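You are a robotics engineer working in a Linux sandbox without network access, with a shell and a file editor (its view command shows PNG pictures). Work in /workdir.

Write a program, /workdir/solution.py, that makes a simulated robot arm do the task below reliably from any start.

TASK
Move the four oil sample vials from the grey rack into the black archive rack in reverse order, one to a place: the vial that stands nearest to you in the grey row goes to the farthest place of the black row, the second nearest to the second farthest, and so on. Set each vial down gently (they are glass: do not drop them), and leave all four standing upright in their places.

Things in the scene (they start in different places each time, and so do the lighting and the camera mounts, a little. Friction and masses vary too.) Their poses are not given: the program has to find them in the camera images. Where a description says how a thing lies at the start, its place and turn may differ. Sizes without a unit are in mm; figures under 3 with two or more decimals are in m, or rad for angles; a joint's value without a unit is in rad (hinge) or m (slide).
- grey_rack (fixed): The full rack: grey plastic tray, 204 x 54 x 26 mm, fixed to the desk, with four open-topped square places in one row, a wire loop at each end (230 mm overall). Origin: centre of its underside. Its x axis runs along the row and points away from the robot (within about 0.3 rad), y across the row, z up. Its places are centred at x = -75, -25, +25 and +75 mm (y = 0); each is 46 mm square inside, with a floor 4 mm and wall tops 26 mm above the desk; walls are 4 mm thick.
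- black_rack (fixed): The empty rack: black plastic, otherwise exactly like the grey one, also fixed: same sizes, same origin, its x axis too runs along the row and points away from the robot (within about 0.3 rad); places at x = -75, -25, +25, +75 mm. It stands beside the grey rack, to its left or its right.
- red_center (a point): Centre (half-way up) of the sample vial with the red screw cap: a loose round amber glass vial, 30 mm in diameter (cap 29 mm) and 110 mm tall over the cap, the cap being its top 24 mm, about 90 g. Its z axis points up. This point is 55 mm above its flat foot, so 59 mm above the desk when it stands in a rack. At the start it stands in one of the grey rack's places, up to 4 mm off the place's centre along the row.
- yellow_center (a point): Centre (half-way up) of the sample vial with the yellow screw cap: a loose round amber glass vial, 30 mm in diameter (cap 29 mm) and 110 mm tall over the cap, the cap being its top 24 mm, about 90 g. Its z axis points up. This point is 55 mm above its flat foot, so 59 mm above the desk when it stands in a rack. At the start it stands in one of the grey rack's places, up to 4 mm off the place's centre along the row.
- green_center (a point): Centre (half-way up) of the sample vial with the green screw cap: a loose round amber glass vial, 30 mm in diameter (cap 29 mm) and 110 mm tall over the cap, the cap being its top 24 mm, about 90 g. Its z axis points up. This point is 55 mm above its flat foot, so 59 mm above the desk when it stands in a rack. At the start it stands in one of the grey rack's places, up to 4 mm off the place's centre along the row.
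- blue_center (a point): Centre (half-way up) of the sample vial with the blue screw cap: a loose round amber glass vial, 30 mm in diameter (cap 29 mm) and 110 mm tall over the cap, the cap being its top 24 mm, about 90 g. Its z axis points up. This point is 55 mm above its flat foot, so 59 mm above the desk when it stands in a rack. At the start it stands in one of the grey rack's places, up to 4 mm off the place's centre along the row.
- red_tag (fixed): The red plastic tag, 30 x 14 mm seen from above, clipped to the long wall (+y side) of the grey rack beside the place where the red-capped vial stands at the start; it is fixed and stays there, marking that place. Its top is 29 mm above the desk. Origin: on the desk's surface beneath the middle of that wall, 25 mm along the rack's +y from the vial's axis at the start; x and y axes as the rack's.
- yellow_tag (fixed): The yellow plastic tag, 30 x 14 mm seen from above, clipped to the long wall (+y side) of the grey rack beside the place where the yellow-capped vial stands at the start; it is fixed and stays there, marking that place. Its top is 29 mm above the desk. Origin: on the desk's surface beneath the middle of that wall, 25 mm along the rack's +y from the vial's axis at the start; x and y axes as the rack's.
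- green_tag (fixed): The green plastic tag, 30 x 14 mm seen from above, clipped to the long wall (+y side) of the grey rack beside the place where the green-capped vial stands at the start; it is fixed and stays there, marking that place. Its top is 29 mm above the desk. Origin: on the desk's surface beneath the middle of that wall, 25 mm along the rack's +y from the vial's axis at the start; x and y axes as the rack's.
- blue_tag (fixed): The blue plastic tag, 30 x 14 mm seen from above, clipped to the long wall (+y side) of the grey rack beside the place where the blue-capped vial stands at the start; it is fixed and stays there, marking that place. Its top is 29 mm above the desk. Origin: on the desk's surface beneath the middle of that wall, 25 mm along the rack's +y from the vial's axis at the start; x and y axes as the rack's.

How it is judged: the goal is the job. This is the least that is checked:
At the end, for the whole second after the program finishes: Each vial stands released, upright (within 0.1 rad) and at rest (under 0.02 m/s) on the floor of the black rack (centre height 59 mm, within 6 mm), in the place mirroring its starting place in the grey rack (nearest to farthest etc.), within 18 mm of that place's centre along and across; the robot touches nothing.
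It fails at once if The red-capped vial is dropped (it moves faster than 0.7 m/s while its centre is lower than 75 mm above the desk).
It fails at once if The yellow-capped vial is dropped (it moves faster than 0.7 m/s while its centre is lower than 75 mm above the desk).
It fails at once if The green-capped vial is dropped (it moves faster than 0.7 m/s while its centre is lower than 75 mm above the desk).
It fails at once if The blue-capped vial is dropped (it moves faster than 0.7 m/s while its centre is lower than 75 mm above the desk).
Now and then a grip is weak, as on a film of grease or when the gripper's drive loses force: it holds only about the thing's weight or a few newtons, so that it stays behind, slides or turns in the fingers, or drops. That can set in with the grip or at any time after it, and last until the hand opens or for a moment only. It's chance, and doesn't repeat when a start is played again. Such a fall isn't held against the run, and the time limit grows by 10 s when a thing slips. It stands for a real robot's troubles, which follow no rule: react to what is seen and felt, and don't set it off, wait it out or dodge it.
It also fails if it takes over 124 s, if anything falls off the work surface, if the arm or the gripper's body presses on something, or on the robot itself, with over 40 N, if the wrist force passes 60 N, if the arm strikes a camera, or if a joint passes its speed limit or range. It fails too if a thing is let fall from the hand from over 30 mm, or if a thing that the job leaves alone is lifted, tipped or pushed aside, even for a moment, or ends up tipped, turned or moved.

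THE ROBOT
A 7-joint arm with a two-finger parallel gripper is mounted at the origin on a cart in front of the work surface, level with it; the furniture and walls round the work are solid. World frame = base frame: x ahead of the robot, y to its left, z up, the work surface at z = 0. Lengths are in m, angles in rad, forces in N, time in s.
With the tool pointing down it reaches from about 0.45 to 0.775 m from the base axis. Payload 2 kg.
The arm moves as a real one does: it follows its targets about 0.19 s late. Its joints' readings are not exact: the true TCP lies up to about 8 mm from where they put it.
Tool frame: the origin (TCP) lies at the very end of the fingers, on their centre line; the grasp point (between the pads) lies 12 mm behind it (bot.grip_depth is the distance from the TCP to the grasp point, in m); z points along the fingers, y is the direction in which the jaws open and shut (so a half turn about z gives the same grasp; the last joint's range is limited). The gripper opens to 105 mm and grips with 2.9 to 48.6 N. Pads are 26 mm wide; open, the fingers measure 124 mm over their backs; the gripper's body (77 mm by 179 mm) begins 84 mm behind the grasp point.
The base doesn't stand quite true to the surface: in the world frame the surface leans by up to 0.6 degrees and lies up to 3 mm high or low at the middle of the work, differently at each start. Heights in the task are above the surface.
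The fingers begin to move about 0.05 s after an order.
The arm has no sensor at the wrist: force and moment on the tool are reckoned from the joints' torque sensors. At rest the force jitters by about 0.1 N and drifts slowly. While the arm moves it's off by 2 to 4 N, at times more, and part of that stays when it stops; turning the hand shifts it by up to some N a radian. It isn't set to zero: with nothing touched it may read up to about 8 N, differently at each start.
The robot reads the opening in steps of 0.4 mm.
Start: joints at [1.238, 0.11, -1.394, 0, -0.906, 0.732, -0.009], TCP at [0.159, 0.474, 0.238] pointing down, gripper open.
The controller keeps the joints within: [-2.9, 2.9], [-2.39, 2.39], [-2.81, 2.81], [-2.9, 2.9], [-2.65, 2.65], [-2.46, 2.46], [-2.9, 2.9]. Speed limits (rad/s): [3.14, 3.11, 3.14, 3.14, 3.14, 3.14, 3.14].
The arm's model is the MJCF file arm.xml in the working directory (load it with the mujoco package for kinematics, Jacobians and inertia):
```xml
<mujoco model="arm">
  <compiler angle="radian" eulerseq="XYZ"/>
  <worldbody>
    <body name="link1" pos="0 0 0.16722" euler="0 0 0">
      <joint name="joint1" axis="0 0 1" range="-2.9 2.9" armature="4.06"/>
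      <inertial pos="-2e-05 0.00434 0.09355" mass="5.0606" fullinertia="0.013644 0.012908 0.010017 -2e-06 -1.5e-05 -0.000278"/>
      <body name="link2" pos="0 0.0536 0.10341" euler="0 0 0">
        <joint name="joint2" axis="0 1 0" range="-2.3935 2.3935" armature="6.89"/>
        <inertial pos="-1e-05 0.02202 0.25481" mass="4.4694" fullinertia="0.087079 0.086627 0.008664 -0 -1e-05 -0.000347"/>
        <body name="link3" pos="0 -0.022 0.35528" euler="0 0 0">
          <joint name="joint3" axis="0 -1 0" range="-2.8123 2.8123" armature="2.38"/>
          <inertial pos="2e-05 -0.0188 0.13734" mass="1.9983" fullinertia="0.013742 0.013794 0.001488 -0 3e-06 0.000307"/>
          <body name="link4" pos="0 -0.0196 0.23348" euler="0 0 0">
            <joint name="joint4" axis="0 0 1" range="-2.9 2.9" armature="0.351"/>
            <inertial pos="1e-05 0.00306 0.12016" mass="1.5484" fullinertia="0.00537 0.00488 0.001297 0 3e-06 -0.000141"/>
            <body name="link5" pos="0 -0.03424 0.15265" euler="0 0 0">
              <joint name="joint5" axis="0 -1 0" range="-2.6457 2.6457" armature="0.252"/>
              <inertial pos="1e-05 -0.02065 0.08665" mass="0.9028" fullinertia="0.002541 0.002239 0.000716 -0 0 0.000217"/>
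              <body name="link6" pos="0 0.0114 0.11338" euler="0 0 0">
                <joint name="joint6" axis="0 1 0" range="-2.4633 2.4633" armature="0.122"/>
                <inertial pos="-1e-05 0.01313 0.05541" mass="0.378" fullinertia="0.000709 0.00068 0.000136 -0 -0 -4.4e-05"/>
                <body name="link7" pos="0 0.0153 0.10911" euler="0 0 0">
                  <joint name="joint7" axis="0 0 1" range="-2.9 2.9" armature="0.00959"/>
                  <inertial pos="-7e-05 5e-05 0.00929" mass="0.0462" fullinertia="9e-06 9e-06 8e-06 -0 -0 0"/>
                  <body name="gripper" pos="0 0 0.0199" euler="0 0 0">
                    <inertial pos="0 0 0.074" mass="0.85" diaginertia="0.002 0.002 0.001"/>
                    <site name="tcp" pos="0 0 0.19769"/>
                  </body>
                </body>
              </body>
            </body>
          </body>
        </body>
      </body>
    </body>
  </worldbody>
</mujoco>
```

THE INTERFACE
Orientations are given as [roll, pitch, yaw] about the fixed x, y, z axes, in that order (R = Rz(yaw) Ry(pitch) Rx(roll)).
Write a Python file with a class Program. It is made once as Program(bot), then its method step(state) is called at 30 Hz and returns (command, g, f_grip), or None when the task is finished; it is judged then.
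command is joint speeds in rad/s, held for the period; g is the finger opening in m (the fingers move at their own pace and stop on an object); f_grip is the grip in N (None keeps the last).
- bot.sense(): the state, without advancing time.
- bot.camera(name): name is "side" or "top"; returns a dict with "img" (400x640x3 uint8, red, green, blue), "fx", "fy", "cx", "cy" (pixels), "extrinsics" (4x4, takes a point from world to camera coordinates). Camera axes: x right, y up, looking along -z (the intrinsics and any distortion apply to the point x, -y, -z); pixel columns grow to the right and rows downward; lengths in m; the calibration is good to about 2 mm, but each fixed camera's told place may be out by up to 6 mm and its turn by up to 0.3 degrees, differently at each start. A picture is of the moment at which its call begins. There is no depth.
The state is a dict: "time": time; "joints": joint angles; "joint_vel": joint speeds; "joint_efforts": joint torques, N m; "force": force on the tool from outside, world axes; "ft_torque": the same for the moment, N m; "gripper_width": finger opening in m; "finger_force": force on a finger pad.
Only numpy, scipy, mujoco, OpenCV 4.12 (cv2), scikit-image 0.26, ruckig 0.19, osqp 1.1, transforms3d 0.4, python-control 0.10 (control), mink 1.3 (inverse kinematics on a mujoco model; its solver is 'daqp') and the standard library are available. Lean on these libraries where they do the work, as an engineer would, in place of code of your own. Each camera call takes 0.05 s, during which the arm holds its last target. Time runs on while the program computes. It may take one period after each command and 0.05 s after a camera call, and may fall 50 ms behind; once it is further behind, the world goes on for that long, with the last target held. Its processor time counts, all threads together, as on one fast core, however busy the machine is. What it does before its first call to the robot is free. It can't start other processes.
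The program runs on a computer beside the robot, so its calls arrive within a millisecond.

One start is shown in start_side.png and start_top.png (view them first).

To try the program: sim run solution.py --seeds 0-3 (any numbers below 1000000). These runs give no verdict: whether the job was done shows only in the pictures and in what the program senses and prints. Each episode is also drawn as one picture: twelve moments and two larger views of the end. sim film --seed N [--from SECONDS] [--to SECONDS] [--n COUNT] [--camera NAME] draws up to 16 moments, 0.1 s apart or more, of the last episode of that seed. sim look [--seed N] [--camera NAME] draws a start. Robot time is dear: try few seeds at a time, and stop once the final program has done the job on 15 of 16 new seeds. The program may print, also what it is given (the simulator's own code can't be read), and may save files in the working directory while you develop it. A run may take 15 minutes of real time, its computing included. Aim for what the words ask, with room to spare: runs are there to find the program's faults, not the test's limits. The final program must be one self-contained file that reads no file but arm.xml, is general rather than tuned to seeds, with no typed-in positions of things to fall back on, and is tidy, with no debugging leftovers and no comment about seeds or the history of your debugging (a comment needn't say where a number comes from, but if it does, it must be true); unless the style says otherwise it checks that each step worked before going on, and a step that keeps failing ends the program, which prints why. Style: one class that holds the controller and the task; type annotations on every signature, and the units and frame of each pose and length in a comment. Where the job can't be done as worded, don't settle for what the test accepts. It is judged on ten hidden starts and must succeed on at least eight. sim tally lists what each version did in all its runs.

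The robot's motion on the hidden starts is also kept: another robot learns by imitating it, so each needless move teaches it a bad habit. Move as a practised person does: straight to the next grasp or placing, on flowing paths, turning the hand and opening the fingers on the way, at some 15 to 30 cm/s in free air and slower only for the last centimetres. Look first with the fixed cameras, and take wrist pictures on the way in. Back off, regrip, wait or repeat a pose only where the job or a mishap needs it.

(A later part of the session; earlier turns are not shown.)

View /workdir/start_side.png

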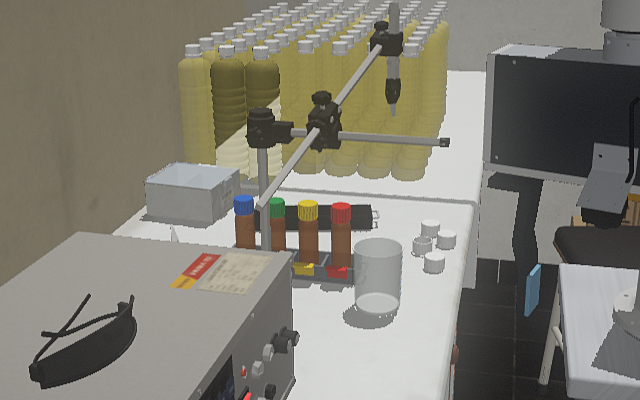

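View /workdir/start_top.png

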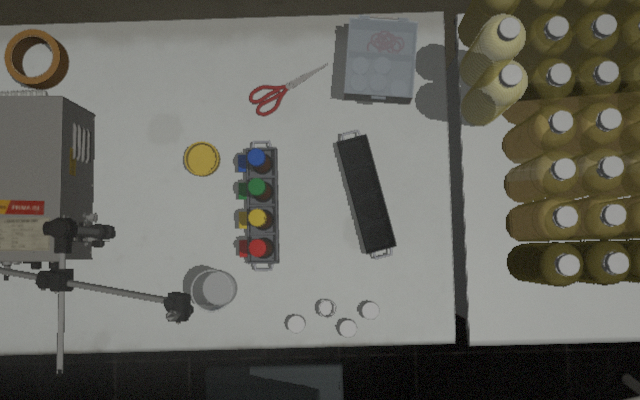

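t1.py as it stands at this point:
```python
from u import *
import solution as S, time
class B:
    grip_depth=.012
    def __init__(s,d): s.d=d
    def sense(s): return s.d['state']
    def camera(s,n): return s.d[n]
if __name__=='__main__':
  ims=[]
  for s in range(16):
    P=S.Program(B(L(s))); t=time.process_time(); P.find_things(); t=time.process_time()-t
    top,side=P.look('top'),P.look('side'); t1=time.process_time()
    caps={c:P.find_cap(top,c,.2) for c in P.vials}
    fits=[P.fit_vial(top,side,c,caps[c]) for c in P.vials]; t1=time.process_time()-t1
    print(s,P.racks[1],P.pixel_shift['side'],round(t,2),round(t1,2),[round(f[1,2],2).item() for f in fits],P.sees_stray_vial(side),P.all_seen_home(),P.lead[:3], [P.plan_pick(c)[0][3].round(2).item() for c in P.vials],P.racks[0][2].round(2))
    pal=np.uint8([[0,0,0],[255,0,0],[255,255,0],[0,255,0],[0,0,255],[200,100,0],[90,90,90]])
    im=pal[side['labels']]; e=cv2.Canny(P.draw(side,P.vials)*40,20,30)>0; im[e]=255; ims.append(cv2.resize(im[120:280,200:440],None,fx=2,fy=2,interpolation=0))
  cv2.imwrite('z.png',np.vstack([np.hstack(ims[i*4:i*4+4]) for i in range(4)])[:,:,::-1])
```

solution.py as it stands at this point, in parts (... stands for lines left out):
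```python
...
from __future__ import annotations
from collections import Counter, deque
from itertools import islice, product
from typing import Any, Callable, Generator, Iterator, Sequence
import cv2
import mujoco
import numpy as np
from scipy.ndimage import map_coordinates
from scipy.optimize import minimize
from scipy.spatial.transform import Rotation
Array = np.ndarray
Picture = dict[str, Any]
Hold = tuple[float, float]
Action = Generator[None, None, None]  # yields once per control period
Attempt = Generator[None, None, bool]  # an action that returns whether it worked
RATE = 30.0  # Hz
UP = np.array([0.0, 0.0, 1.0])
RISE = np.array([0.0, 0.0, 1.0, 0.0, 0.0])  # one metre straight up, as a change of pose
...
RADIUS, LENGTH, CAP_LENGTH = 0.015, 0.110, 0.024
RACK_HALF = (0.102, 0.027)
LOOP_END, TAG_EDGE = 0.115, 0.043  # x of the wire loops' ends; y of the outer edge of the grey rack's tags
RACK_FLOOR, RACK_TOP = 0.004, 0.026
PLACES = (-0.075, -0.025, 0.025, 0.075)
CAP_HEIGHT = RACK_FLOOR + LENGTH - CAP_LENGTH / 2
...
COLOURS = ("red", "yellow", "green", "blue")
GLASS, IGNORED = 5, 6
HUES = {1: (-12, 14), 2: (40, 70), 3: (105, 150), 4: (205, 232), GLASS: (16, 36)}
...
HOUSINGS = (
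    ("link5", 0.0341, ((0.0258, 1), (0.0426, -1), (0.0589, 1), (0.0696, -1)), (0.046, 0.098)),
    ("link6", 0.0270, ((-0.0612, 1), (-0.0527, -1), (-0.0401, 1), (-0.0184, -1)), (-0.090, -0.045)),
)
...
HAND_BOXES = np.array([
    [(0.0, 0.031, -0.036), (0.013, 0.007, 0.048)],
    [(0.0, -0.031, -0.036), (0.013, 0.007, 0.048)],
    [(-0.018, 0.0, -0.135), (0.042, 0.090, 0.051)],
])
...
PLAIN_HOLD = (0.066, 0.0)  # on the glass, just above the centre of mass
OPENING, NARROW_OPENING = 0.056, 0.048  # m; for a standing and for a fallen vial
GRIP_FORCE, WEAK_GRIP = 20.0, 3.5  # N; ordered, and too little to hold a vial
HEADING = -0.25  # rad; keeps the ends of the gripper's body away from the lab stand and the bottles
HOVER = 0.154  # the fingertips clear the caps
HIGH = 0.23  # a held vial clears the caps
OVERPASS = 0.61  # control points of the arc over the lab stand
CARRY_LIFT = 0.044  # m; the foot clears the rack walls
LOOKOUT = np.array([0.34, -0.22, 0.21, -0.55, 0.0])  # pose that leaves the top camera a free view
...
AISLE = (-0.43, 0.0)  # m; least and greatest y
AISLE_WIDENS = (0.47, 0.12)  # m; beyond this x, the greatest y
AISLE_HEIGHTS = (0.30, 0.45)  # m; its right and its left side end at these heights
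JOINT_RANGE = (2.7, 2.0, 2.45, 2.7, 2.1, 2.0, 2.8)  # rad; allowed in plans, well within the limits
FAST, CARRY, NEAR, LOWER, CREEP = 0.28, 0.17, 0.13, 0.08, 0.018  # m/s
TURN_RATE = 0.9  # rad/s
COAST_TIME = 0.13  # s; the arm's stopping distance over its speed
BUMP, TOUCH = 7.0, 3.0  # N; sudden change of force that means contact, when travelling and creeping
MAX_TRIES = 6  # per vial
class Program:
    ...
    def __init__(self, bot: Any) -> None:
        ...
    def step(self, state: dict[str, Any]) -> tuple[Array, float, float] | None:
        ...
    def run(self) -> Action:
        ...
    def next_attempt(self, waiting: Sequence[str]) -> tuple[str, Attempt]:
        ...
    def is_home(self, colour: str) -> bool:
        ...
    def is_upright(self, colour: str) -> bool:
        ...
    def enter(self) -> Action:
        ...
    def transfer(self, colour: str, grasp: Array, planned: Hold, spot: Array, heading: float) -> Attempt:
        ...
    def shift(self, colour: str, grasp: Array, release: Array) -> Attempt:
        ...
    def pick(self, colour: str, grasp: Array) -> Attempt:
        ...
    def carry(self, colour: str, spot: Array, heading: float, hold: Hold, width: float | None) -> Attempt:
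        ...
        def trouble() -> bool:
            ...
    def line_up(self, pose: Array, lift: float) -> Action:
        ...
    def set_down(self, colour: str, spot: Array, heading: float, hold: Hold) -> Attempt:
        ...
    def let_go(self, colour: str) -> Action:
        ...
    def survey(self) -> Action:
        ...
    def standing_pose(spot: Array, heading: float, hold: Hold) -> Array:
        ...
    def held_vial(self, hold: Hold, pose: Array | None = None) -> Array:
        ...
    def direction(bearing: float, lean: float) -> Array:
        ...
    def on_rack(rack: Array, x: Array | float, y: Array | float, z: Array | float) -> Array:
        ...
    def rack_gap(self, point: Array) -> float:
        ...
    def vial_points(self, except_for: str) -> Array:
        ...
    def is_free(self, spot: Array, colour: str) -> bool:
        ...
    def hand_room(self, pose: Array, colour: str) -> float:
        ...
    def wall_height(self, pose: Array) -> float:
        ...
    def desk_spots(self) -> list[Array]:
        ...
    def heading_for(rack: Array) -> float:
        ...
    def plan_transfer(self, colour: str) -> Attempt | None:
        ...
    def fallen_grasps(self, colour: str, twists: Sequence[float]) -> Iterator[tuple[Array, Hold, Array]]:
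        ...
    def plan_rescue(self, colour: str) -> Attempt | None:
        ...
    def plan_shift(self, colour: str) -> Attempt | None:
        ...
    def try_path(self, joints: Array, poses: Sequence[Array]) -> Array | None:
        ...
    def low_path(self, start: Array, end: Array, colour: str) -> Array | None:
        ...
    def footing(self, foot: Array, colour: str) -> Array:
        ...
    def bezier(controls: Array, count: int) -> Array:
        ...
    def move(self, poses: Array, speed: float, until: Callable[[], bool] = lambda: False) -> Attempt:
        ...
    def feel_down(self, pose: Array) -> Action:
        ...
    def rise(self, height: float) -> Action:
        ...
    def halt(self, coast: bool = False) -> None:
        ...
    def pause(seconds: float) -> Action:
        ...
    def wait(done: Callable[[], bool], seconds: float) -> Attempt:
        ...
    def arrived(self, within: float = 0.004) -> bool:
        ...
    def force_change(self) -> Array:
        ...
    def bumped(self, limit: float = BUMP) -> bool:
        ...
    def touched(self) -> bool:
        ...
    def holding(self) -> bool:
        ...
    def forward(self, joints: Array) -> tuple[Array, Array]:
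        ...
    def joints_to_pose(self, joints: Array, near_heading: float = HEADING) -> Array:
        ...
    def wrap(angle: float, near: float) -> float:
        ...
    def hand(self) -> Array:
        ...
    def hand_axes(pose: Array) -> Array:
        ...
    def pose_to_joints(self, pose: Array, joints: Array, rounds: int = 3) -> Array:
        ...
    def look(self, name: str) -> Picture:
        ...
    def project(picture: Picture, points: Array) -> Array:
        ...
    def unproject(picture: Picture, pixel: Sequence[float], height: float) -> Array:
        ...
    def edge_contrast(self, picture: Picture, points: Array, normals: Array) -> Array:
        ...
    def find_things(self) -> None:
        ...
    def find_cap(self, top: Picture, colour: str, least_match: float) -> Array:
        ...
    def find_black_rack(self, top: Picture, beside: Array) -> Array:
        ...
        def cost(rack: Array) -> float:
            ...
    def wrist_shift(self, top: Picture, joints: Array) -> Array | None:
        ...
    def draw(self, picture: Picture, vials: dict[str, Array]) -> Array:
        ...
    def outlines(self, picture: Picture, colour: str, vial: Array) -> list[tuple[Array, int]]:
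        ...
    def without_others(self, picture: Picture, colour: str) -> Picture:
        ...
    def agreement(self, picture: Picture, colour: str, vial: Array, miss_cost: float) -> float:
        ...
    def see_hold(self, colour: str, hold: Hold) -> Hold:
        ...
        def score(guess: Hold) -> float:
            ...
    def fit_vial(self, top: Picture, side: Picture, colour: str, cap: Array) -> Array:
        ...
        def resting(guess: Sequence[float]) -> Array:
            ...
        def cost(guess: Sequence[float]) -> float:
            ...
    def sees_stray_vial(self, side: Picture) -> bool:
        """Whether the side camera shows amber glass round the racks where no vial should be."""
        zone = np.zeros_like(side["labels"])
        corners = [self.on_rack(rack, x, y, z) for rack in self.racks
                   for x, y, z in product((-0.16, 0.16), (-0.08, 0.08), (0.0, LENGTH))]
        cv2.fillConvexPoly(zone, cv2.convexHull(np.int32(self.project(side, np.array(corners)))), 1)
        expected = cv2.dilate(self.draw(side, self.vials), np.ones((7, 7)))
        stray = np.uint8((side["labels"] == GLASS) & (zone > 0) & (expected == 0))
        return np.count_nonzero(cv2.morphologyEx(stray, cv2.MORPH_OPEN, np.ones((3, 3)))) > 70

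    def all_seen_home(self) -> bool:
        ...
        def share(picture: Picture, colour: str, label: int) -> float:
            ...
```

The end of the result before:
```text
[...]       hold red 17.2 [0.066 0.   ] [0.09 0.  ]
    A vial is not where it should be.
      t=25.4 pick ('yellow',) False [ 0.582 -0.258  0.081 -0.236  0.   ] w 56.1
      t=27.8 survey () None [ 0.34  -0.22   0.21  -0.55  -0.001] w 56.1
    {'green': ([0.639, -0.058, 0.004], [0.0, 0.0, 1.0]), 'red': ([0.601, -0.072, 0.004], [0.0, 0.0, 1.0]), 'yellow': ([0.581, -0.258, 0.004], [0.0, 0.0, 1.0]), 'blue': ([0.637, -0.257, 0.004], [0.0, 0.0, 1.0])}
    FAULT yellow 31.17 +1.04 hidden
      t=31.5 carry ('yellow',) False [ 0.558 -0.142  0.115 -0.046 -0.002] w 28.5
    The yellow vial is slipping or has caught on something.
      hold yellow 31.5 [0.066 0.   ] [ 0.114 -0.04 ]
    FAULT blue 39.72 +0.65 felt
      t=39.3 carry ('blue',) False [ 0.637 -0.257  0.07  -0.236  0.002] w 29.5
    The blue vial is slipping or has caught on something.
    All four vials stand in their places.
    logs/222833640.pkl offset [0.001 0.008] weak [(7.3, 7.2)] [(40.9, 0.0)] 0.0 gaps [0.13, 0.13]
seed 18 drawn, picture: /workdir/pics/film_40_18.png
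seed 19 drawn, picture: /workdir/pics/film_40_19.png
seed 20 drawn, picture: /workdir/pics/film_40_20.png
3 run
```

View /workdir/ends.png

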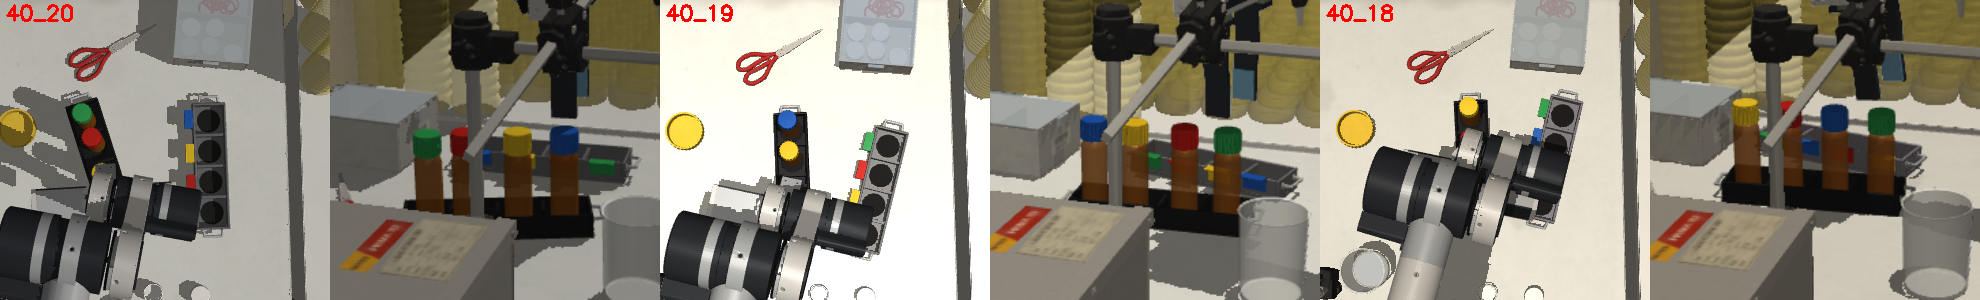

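```bash
cd /workdir; sed -i 's/expected = cv2.dilate(self.draw(side, self.vials), np.ones((7, 7)))/expected = cv2.dilate(self.draw(side, self.vials), np.ones((11, 11)))  # the play in a place/' solution.py; sed -n 1,420p solution.py; awk 'length>120{print FILENAME": "FNR" "length}' solution.py; wc -l solution.py
```

```bash
cd /workdir; python -c "
from t1 import *
import glob
obs=np.vstack([np.c_[np.linspace([.397,.033,.27],[.397,.033,.41],20),np.full(20,.011)],[[.397,.033,.363,.028]],np.c_[np.linspace([.404,.03,0],[.404,.03,.06],4),np.full(4,.037)],np.c_[np.linspace([.713,-.44,.0],[.713,-.44,.2],9),np.full(9,.037)]])
def clear(q):
    t,R=fk(q); l=(obs[:,:3]-t)@R; m=[]
    for c,h in (([0,0,-.05],[.013,.044,.05]),([-.018,0,-.146],[.042,.09,.051])): m.append(np.linalg.norm(np.maximum(abs(l-c)-h,0),axis=1)-obs[:,3])
    for b,ys,r in (('link5',(-.03,.107),.05),('link6',(-.095,.025),.035)):
      p=D.body(b).xpos+np.linspace(*ys,8)[:,None]*D.body(b).xmat[1::3]; m.append(np.linalg.norm(obs[:,None,:3]-p,axis=2).min(1)-r-obs[:,3])
    m=np.array(m); return [m[:,:21].min(),m[:,21:25].min(),m[:,25:].min()]
for f in sorted(glob.glob('logs/222*')):
  l=pickle.load(open(f,'rb'))['log']; print(f,(np.min([clear(x[0]['joints']) for x in l[::2]],0)*1e3).round())
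"
```

```text
"""Move four sample vials from the grey rack into the black rack, in reverse order.

Units are m, rad, N and s. Unless a comment says otherwise, positions are in the scene frame: the
world frame as the top camera sees it. The arm's frame differs from it by Program.offset, which is
measured on the way in.

pose:  [x, y, z, heading, tilt] of the hand: the grasp point, the bearing of the tool's -x side (the
       jaws close at right angles to it), and the hand's lean from upright towards that bearing.
vial:  2 x 3 array: the centre of the foot and the unit axis from foot to cap.
hold:  (reach, twist): how far up the vial's axis the grasp point is, and the vial's lean minus the
       hand's tilt.
rack:  [x, y, yaw] of a rack's origin.
"""
from __future__ import annotations

from collections import Counter, deque
from itertools import islice, product
from typing import Any, Callable, Generator, Iterator, Sequence

import cv2
import mujoco
import numpy as np
from scipy.ndimage import map_coordinates
from scipy.optimize import minimize
from scipy.spatial.transform import Rotation

Array = np.ndarray
Picture = dict[str, Any]
Hold = tuple[float, float]
Action = Generator[None, None, None]  # yields once per control period
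Attempt = Generator[None, None, bool]  # an action that returns whether it worked

RATE = 30.0  # Hz
UP = np.array([0.0, 0.0, 1.0])
RISE = np.array([0.0, 0.0, 1.0, 0.0, 0.0])  # one metre straight up, as a change of pose

# The things, m. Heights are above the desk; rack lengths are in the rack's frame.
RADIUS, LENGTH, CAP_LENGTH = 0.015, 0.110, 0.024
RACK_HALF = (0.102, 0.027)
LOOP_END, TAG_EDGE = 0.115, 0.043  # x of the wire loops' ends; y of the outer edge of the grey rack's tags
RACK_FLOOR, RACK_TOP = 0.004, 0.026
PLACES = (-0.075, -0.025, 0.025, 0.075)
CAP_HEIGHT = RACK_FLOOR + LENGTH - CAP_LENGTH / 2

# Pixel labels and their hue ranges in degrees. IGNORED pixels are no evidence either way.
COLOURS = ("red", "yellow", "green", "blue")
GLASS, IGNORED = 5, 6
HUES = {1: (-12, 14), 2: (40, 70), 3: (105, 150), 4: (205, 232), GLASS: (16, 36)}

# The wrist's motor housings, cylinders about their link's y axis (m, link frame): link, radius,
# (y, brighter side) of the edges of the silver bands, and a stretch of y with a dark flank.
HOUSINGS = (
    ("link5", 0.0341, ((0.0258, 1), (0.0426, -1), (0.0589, 1), (0.0696, -1)), (0.046, 0.098)),
    ("link6", 0.0270, ((-0.0612, 1), (-0.0527, -1), (-0.0401, 1), (-0.0184, -1)), (-0.090, -0.045)),
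)
# The open fingers and the gripper's body as (centre, half size), m, tool axes about the grasp point.
HAND_BOXES = np.array([
    [(0.0, 0.031, -0.036), (0.013, 0.007, 0.048)],
    [(0.0, -0.031, -0.036), (0.013, 0.007, 0.048)],
    [(-0.018, 0.0, -0.135), (0.042, 0.090, 0.051)],
])

# Handling. Heights are of the grasp point, m.
PLAIN_HOLD = (0.066, 0.0)  # on the glass, just above the centre of mass
OPENING, NARROW_OPENING = 0.056, 0.048  # m; for a standing and for a fallen vial
GRIP_FORCE, WEAK_GRIP = 20.0, 3.5  # N; ordered, and too little to hold a vial
HEADING = -0.25  # rad; keeps the ends of the gripper's body away from the lab stand and the bottles
HOVER = 0.154  # the fingertips clear the caps
HIGH = 0.23  # a held vial clears the caps
OVERPASS = 0.61  # control points of the arc over the lab stand
CARRY_LIFT = 0.044  # m; the foot clears the rack walls
LOOKOUT = np.array([0.34, -0.22, 0.21, -0.55, 0.0])  # pose that leaves the top camera a free view
# The aisle between the bottles and the lab stand, which the hand keeps to when it goes for a fallen vial.
AISLE = (-0.43, 0.0)  # m; least and greatest y
AISLE_WIDENS = (0.47, 0.12)  # m; beyond this x, the greatest y
AISLE_HEIGHTS = (0.30, 0.45)  # m; its right and its left side end at these heights
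JOINT_RANGE = (2.7, 2.0, 2.45, 2.7, 2.1, 2.0, 2.8)  # rad; allowed in plans, well within the limits
FAST, CARRY, NEAR, LOWER, CREEP = 0.28, 0.17, 0.13, 0.08, 0.018  # m/s
TURN_RATE = 0.9  # rad/s
COAST_TIME = 0.13  # s; the arm's stopping distance over its speed
BUMP, TOUCH = 7.0, 3.0  # N; sudden change of force that means contact, when travelling and creeping
MAX_TRIES = 6  # per vial


class Program:
    """Controller and task. The task is a generator that moves a lead pose, which step() follows."""

    def __init__(self, bot: Any) -> None:
        self.bot = bot
        self.model = mujoco.MjModel.from_xml_path("arm.xml")
        self.data = mujoco.MjData(self.model)
        self.model.site("tcp").pos[2] -= bot.grip_depth  # all kinematics refer to the grasp point
        self.model.site("tcp").sameframe[0] = 0
        self.hue_labels = np.zeros(256, np.uint8)
        for label, (low, high) in HUES.items():
            self.hue_labels[np.arange(round(low / 360 * 256), round(high / 360 * 256) + 1)] = label
        self.smoothing = np.hanning(12)[1:-1] / np.hanning(12).sum()  # rounds corners, ramps speeds

        self.state = bot.sense()
        self.target = np.array(self.state["joints"])  # rad; where the arm has been sent
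        self.lead = self.joints_to_pose(self.target)  # pose, arm frame
        self.trail = deque([self.lead] * len(self.smoothing), maxlen=len(self.smoothing))
        self.forces = deque([np.array(self.state["force"])], maxlen=9)  # N, world axes
        self.offset = np.zeros(5)  # pose in the arm frame minus the same pose in the scene frame
        self.opening = self.state["gripper_width"]  # m

        self.vials: dict[str, Array] = {}  # by cap colour, nearest at the start first
        self.goals: dict[str, Array] = {}  # foot positions in the black rack
        self.racks: list[Array] = []  # grey, black
        self.pixel_shift = {"top": np.zeros(2), "side": np.zeros(2)}  # scene frame to each camera
        self.backdrop: dict[str, Array] = {}  # by camera; bit n: the surroundings have label n
        self.script = self.run()

    def step(self, state: dict[str, Any]) -> tuple[Array, float, float] | None:
        self.state = state
        self.forces.append(np.array(state["force"]))
        try:
            next(self.script)
        except StopIteration:
            return None
        except RuntimeError as reason:
            print(f"Stopped: {reason}")
            return None
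        self.trail.append(self.lead)
        joints = self.pose_to_joints(self.smoothing @ np.array(self.trail), self.target)
        speeds = (joints - self.target) * RATE
        speeds /= max(1.0, np.abs(speeds).max() / 2.0)
        self.target = self.target + speeds / RATE
        return speeds, self.opening, GRIP_FORCE

    # ---------------------------------------------------------------- the task

    def run(self) -> Action:
        self.find_things()
        yield from self.enter()
        tries: Counter[str] = Counter()
        while True:
            waiting = sorted((colour for colour in self.vials if not self.is_home(colour)), key=self.is_upright)
            if waiting:
                colour, attempt = self.next_attempt(waiting)
                tries[colour] += 1
                if tries[colour] > MAX_TRIES:
                    raise RuntimeError(f"the {colour} vial is not in its place after {MAX_TRIES} tries")
                if not (yield from attempt):
                    yield from self.survey()
                continue
            yield from self.rise(HOVER)
            yield from self.wait(self.arrived, 1.0)
            if not self.all_seen_home():
                yield from self.survey()
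            if all(map(self.is_home, self.vials)):
                print("All four vials stand in their places.")
                return

    def next_attempt(self, waiting: Sequence[str]) -> tuple[str, Attempt]:
        """The first of the waiting vials that the hand can do something for, and what to do."""
        for colour in waiting:
            if self.is_upright(colour):
                attempt = self.plan_transfer(colour)
            else:
                attempt = self.plan_rescue(colour) or self.plan_shift(colour)
            if attempt:
                return colour, attempt
        raise RuntimeError(f"the {waiting[0]} vial has ended up where the hand cannot safely deal with it")

    def is_home(self, colour: str) -> bool:
        return self.is_upright(colour) and np.linalg.norm(self.vials[colour][0] - self.goals[colour]) < 0.016

    def is_upright(self, colour: str) -> bool:
        return self.vials[colour][1, 2] > 0.99

    def enter(self) -> Action:
        """Arc over the lab stand to the first vial, and match the arm to the top camera."""
        start, end = self.hand(), np.r_[next(iter(self.vials.values()))[0, :2], HOVER, self.heading_for(self.racks[0]), 0.0]
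        middle = np.mean(self.racks, axis=0)[:2] - (0.0, 0.02)
        out = np.r_[0.85 * start[:2] + 0.15 * middle, OVERPASS, 0.8 * start[3] + 0.2 * end[3], 0.0]
        arc = self.bezier(np.array([start, out, np.r_[middle, OVERPASS, end[3:]], end + 0.04 * RISE]), 60)
        self.opening = OPENING
        if not (yield from self.move(arc, FAST, lambda: self.bumped(2 * BUMP))):
            raise RuntimeError("the arm met something on its way to the racks")
        yield from self.move(end, NEAR)
        for _ in range(5):
            joints = self.bot.sense()["joints"]
            shift = self.wrist_shift(self.look("top"), joints)
            if shift is not None:
                self.offset[:3] = -shift
                yield from self.move(end - 0.012 * RISE, NEAR)  # takes up the offset above the caps
                return
            yield from self.pause(0.2)
        raise RuntimeError("the top camera does not see the wrist")

    def transfer(self, colour: str, grasp: Array, planned: Hold, spot: Array, heading: float) -> Attempt:
        """Pick a vial and stand it on a spot; False if the scene has to be looked at afresh."""
        if not (yield from self.pick(colour, grasp)):
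            return False
        carried = yield from self.carry(colour, spot, heading, planned, self.state["gripper_width"])
        if not carried:
            print(f"The {colour} vial is slipping or has caught on something.")
            if self.holding() and self.state["finger_force"] < WEAK_GRIP:
                self.halt(coast=True)
                yield from self.pause(0.2)
        if not self.holding():
            print(f"The {colour} vial has left the hand.")
            return False
        hold, plain = self.see_hold(colour, planned), planned == PLAIN_HOLD
        if carried:
            if hold != planned:
                yield from self.line_up(self.standing_pose(spot, heading, hold), CARRY_LIFT)
        elif plain and self.hand()[2] < HOVER:  # stand it where it is, for a fresh grip
            spot, heading = self.footing(self.held_vial(hold)[0], colour), self.hand()[3]
            yield from self.line_up(self.standing_pose(spot, heading, hold), 0.0)
        elif not (yield from self.carry(colour, spot, heading, hold, None)):
            return False
        return (yield from self.set_down(colour, spot, heading, hold)) and plain

    def shift(self, colour: str, grasp: Array, release: Array) -> Attempt:
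        """Lay a lying vial down elsewhere; the scene always has to be looked at afresh."""
        if (yield from self.pick(colour, grasp)):
            path = [np.r_[grasp[:2], HOVER, grasp[3:]], np.r_[release[:2], HOVER, release[3:]], release + 0.04 * RISE]
            yield from self.move(np.array(path), NEAR, lambda: self.bumped() or not self.holding())
            if self.holding():
                yield from self.feel_down(np.r_[self.lead[:2] - self.offset[:2], 0.0, self.lead[3:]])
                yield from self.let_go(colour)
        return False

    def pick(self, colour: str, grasp: Array) -> Attempt:
        """Go to the grasp pose and close; False if the scene or the grip is not as expected."""
        self.opening = OPENING
        upright = self.is_upright(colour)
        if np.linalg.norm((self.lead - self.offset - grasp)[:2]) > 0.015:
            height = HOVER if upright else HIGH
            yield from self.rise(height)
            if not (yield from self.move(np.r_[grasp[:2], height, grasp[3:]], FAST, self.bumped)):
                return False
        if upright:
            if not (yield from self.move(grasp, NEAR, self.bumped)):
                print(f"The fingers met something on their way to the {colour} vial.")
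                return False
            yield from self.wait(lambda: self.arrived(0.014) or self.bumped(), 1.0)
            if self.bumped():
                self.halt()
                return False
            if self.sees_stray_vial(self.look("side")):
                print("A vial is not where it should be.")
                return False
        else:  # the fingertips may reach the desk or a rack first
            self.opening = NARROW_OPENING
            if not (yield from self.move(grasp + 0.04 * RISE, NEAR, self.bumped)):
                return False
            yield from self.feel_down(grasp - 0.004 * RISE)
            self.lead = self.lead + 0.002 * RISE
            yield from self.pause(0.4)
        yield from self.wait(self.arrived, 1.0)
        self.lead = self.lead + 0.002 * RISE  # so that the grip does not press the vial down
        self.opening = 0.0
        yield from self.wait(lambda: self.state["gripper_width"] < 2 * RADIUS
                             or self.state["finger_force"] > 0.9 * GRIP_FORCE, 1.0)
        yield
        if not self.holding():
            print(f"The fingers did not close on the {colour} vial.")
        return self.holding()

    def carry(self, colour: str, spot: Array, heading: float, hold: Hold, width: float | None) -> Attempt:
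        """Bring the vial upright over a spot; stop if the grip leaves the given width (m) or fails."""
        def trouble() -> bool:
            if width is None:
                return self.bumped() or not self.holding()
            return (abs(self.state["gripper_width"] - width) > 0.0006 or self.state["finger_force"] < WEAK_GRIP
                    or np.linalg.norm(self.force_change()[:2]) > BUMP)

        start = self.lead - self.offset
        end = self.standing_pose(spot, heading, hold) + CARRY_LIFT * RISE
        path = None
        if hold == PLAIN_HOLD and self.is_upright(colour):
            path = self.low_path(np.r_[start[:2], end[2], start[3:]], end, colour)
        if path is None:
            path = np.array([np.r_[start[:2], HIGH, start[3:]], np.r_[end[:2], HIGH, end[3:]], end])
        return ((yield from self.move(path[0], NEAR, trouble))
                and (yield from self.move(path, CARRY, trouble))
                and (yield from self.move(end - 0.008 * RISE, LOWER, trouble)))

    def line_up(self, pose: Array, lift: float) -> Action:
        """Come to rest over a pose, at least lift (m) above it."""
        yield from self.rise(pose[2] + lift)
        yield from self.move(np.r_[pose[:2], self.lead[2], pose[3:]], LOWER, self.bumped)
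        yield from self.wait(lambda: self.arrived(0.003) and np.allclose(self.trail[0], self.lead), 0.7)

    def set_down(self, colour: str, spot: Array, heading: float, hold: Hold) -> Attempt:
        """Lower the vial onto a spot until it is felt to stand, and let go."""
        for retry in range(3):
            pose = self.standing_pose(spot, heading, hold)
            if retry:
                yield from self.line_up(pose, CARRY_LIFT)
            if self.lead[2] < pose[2] + 0.007 or (yield from self.move(pose + 0.007 * RISE, LOWER, self.bumped)):
                # A vial slides up unfelt in a weak grip, so go a little lower than it needs.
                yield from self.feel_down(pose - 0.012 * RISE)
            if self.hand()[2] - pose[2] > 0.012:  # an early touch: the vial has slid, or it is on a wall
                hold = self.see_hold(colour, hold)
            if not self.holding() or self.held_vial(hold)[0, 2] - spot[2] < 0.012:
                break
        held = self.holding()
        yield from self.let_go(colour)
        self.vials[colour] = np.array([spot, UP])
        return held

    def let_go(self, colour: str) -> Action:
        self.opening = OPENING
        if not (yield from self.wait(lambda: self.state["gripper_width"] > 0.040, 1.5)):
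            raise RuntimeError(f"the fingers do not let go of the {colour} vial")

    def survey(self) -> Action:
        """Take the arm out of the top camera's way and find all the vials again."""
        tilted = abs(self.lead[4]) > 0.3
        if self.holding():
            self.opening = OPENING
        yield from self.rise(HIGH if tilted else HOVER + 0.01)
        self.opening = OPENING
        start = self.lead - self.offset
        via = np.r_[np.mean(self.racks, axis=0)[0], LOOKOUT[1], start[2], LOOKOUT[3:]]
        yield from self.move(self.bezier(np.array([start, (start + via) / 2, via, LOOKOUT]), 24), FAST)
        caps = None
        for _ in range(25):  # a fallen vial may roll for a while
            yield from self.pause(0.4)
            top, before = self.look("top"), caps
            caps = np.array([self.find_cap(top, colour, 0.2) for colour in self.vials])
            if before is not None and np.abs(caps - before).max() < 0.0012:
                break
        moved = {}
        for colour, cap in zip(self.vials, caps):
            if not self.is_upright(colour) or np.linalg.norm((cap - self.vials[colour][0])[:2]) > 0.008:
                moved[colour] = cap
                self.vials[colour][0, 2] = RACK_FLOOR
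            self.vials[colour] = np.array([np.r_[cap[:2], self.vials[colour][0, 2]], UP])
        side = self.look("side")
        for colour in list(moved) * min(len(moved), 2):  # a second round, as each fit helps the others
            self.vials[colour] = self.fit_vial(top, side, colour, moved[colour])

    # ---------------------------------------------------------------- planning

    @staticmethod
    def standing_pose(spot: Array, heading: float, hold: Hold) -> Array:
        """The pose in which the held vial stands upright with its foot on a spot."""
        return np.r_[spot + hold[0] * UP, heading, -hold[1]]

    def held_vial(self, hold: Hold, pose: Array | None = None) -> Array:
        pose = self.hand() if pose is None else pose
        axis = self.direction(pose[3], pose[4] + hold[1])
        return np.array([pose[:3] - hold[0] * axis, axis])

    @staticmethod
    def direction(bearing: float, lean: float) -> Array:
        return np.array([np.sin(lean) * np.cos(bearing), np.sin(lean) * np.sin(bearing), np.cos(lean)])

    @staticmethod
    def on_rack(rack: Array, x: Array | float, y: Array | float, z: Array | float) -> Array:
        """Points of a rack's frame, in the scene frame."""
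        cos, sin = np.cos(rack[2]), np.sin(rack[2])
        return np.stack(np.broadcast_arrays(rack[0] + cos * x - sin * y, rack[1] + sin * x + cos * y, z), axis=-1)

    def rack_gap(self, point: Array) -> float:
        """Level distance (m) from a point to the nearer rack, with its loops and tags; negative within it."""
        gaps = []
        for rack, left in zip(self.racks, (TAG_EDGE, RACK_HALF[1])):
            x, y, _ = self.on_rack(np.array([0.0, 0.0, -rack[2]]), *(point - rack)[:2], 0.0)
            gaps.append(max(abs(x) - LOOP_END, y - left, -y - RACK_HALF[1]))
        return min(gaps)

    def vial_points(self, except_for: str) -> Array:
        """Points along the axes of the other vials."""
        return np.vstack([foot + np.linspace(0.01, LENGTH - 0.01, 7)[:, None] * axis
                          for colour, (foot, axis) in self.vials.items() if colour != except_for])

    def is_free(self, spot: Array, colour: str) -> bool:
        """Whether the other vials leave room for this one to stand on a spot."""
        return np.linalg.norm((self.vial_points(colour) - spot)[:, :2], axis=1).min() > 0.035

    def hand_room(self, pose: Array, colour: str) -> float:
        """Gap (m) between the open hand, on its way straight down to a pose, and the other vials."""
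        points = self.vial_points(colour) - np.linspace(0.0, 0.1, 5)[:, None, None] * UP
        local = (points.reshape(-1, 1, 3) - pose[:3]) @ self.hand_axes(pose)
        outside = np.maximum(np.abs(local - HAND_BOXES[:, 0]) - HAND_BOXES[:, 1], 0.0)
        return np.linalg.norm(outside, axis=2).min() - RADIUS

    def wall_height(self, pose: Array) -> float:
        """How far (m) above a pose the rack walls would stop the open hand."""
        lines = [(x, y) for x in np.linspace(-0.1, 0.1, 41) for y in (-0.025, 0.025)]
        lines += [(x, y) for x in np.linspace(-0.1, 0.1, 5) for y in np.linspace(-0.02, 0.02, 9)]
        tags = self.on_rack(self.racks[0], np.linspace(-0.09, 0.09, 37), TAG_EDGE - 0.004, RACK_TOP)
        walls = np.vstack([tags] + [self.on_rack(rack, *np.transpose(lines), RACK_TOP) for rack in self.racks])
        for lift in np.arange(0.0, 0.04, 0.004):
            local = (walls[:, None] - pose[:3] - lift * UP) @ self.hand_axes(pose)
            if not (np.abs(local - HAND_BOXES[:, 0]) < HAND_BOXES[:, 1] + 0.001).all(axis=2).any():
                return lift
        return 0.04

    def desk_spots(self) -> list[Array]:
        """Bare spots on the desk beside the racks, the farthest first."""
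        spots = [self.on_rack(rack, x, y, 0.0) for rack, x, y in
                 product(self.racks, (-0.075, 0.0, 0.075), (-0.18, -0.12, -0.06, 0.075, 0.12, 0.18))]
        return sorted((p for p in spots if self.rack_gap(p) > 0.03 and AISLE[0] + 0.1 < p[1] < AISLE[1] - 0.06),
                      key=lambda spot: -spot[0])

    @staticmethod
    def heading_for(rack: Array) -> float:
        """As near to HEADING as leaves the fingers room between the vials of a rack."""
        return np.clip(HEADING, rack[2] - 0.25, rack[2] + 0.25)

    def plan_transfer(self, colour: str) -> Attempt | None:
        """Plan for a standing vial, if its place is free and there is room for the fingers."""
        foot = self.vials[colour][0]
        rack = min(self.racks, key=lambda rack: np.linalg.norm(rack[:2] - foot[:2]))
        grasps = [self.standing_pose(foot, self.heading_for(rack) + turn, PLAIN_HOLD)
                  for turn in (0.0, 0.25, -0.25, 0.5, -0.5, 0.9, -0.9, -1.5)]
        grasp = max(grasps, key=lambda pose: min(self.hand_room(pose, colour), 0.008))
        if self.hand_room(grasp, colour) < 0.0 or not self.is_free(self.goals[colour], colour):
            return None
        return self.transfer(colour, grasp, PLAIN_HOLD, self.goals[colour], self.heading_for(self.racks[1]))

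    def fallen_grasps(self, colour: str, twists: Sequence[float]) -> Iterator[tuple[Array, Hold, Array]]:
        """Feasible grasps across a fallen vial, best first: pose, hold, and the joints after lifting."""
solution.py: 174 124
solution.py: 493 122
solution.py: 503 122
solution.py: 523 126
solution.py: 651 127
solution.py: 797 130
solution.py: 853 128
883 solution.py
```

```text
logs/222034989.pkl [27. 32. 77.]
logs/222035450.pkl [ 63. 120.  51.]
logs/222035960.pkl [ 31.  53. 120.]
logs/222038812.pkl [37. 69. 42.]
logs/222064465.pkl [ 41.  69. 104.]
logs/222083786.pkl [ 59. 104.  25.]
logs/222175946.pkl [47. 72. 68.]
logs/222188460.pkl [ 66. 118.  21.]
logs/222209077.pkl [58. 94. 54.]
logs/222537575.pkl [ 63. 114.  71.]
logs/222553252.pkl [ 60. 105.  48.]
logs/222571424.pkl [ 3.  9. 96.]
logs/222586358.pkl [33. 80. 21.]
logs/222717606.pkl [56. 98. 32.]
logs/222725627.pkl [26. 42. 54.]
logs/222831911.pkl [ 65. 109.  28.]
logs/222833640.pkl [42. 74. 59.]
logs/222834420.pkl [47. 83. 68.]
```

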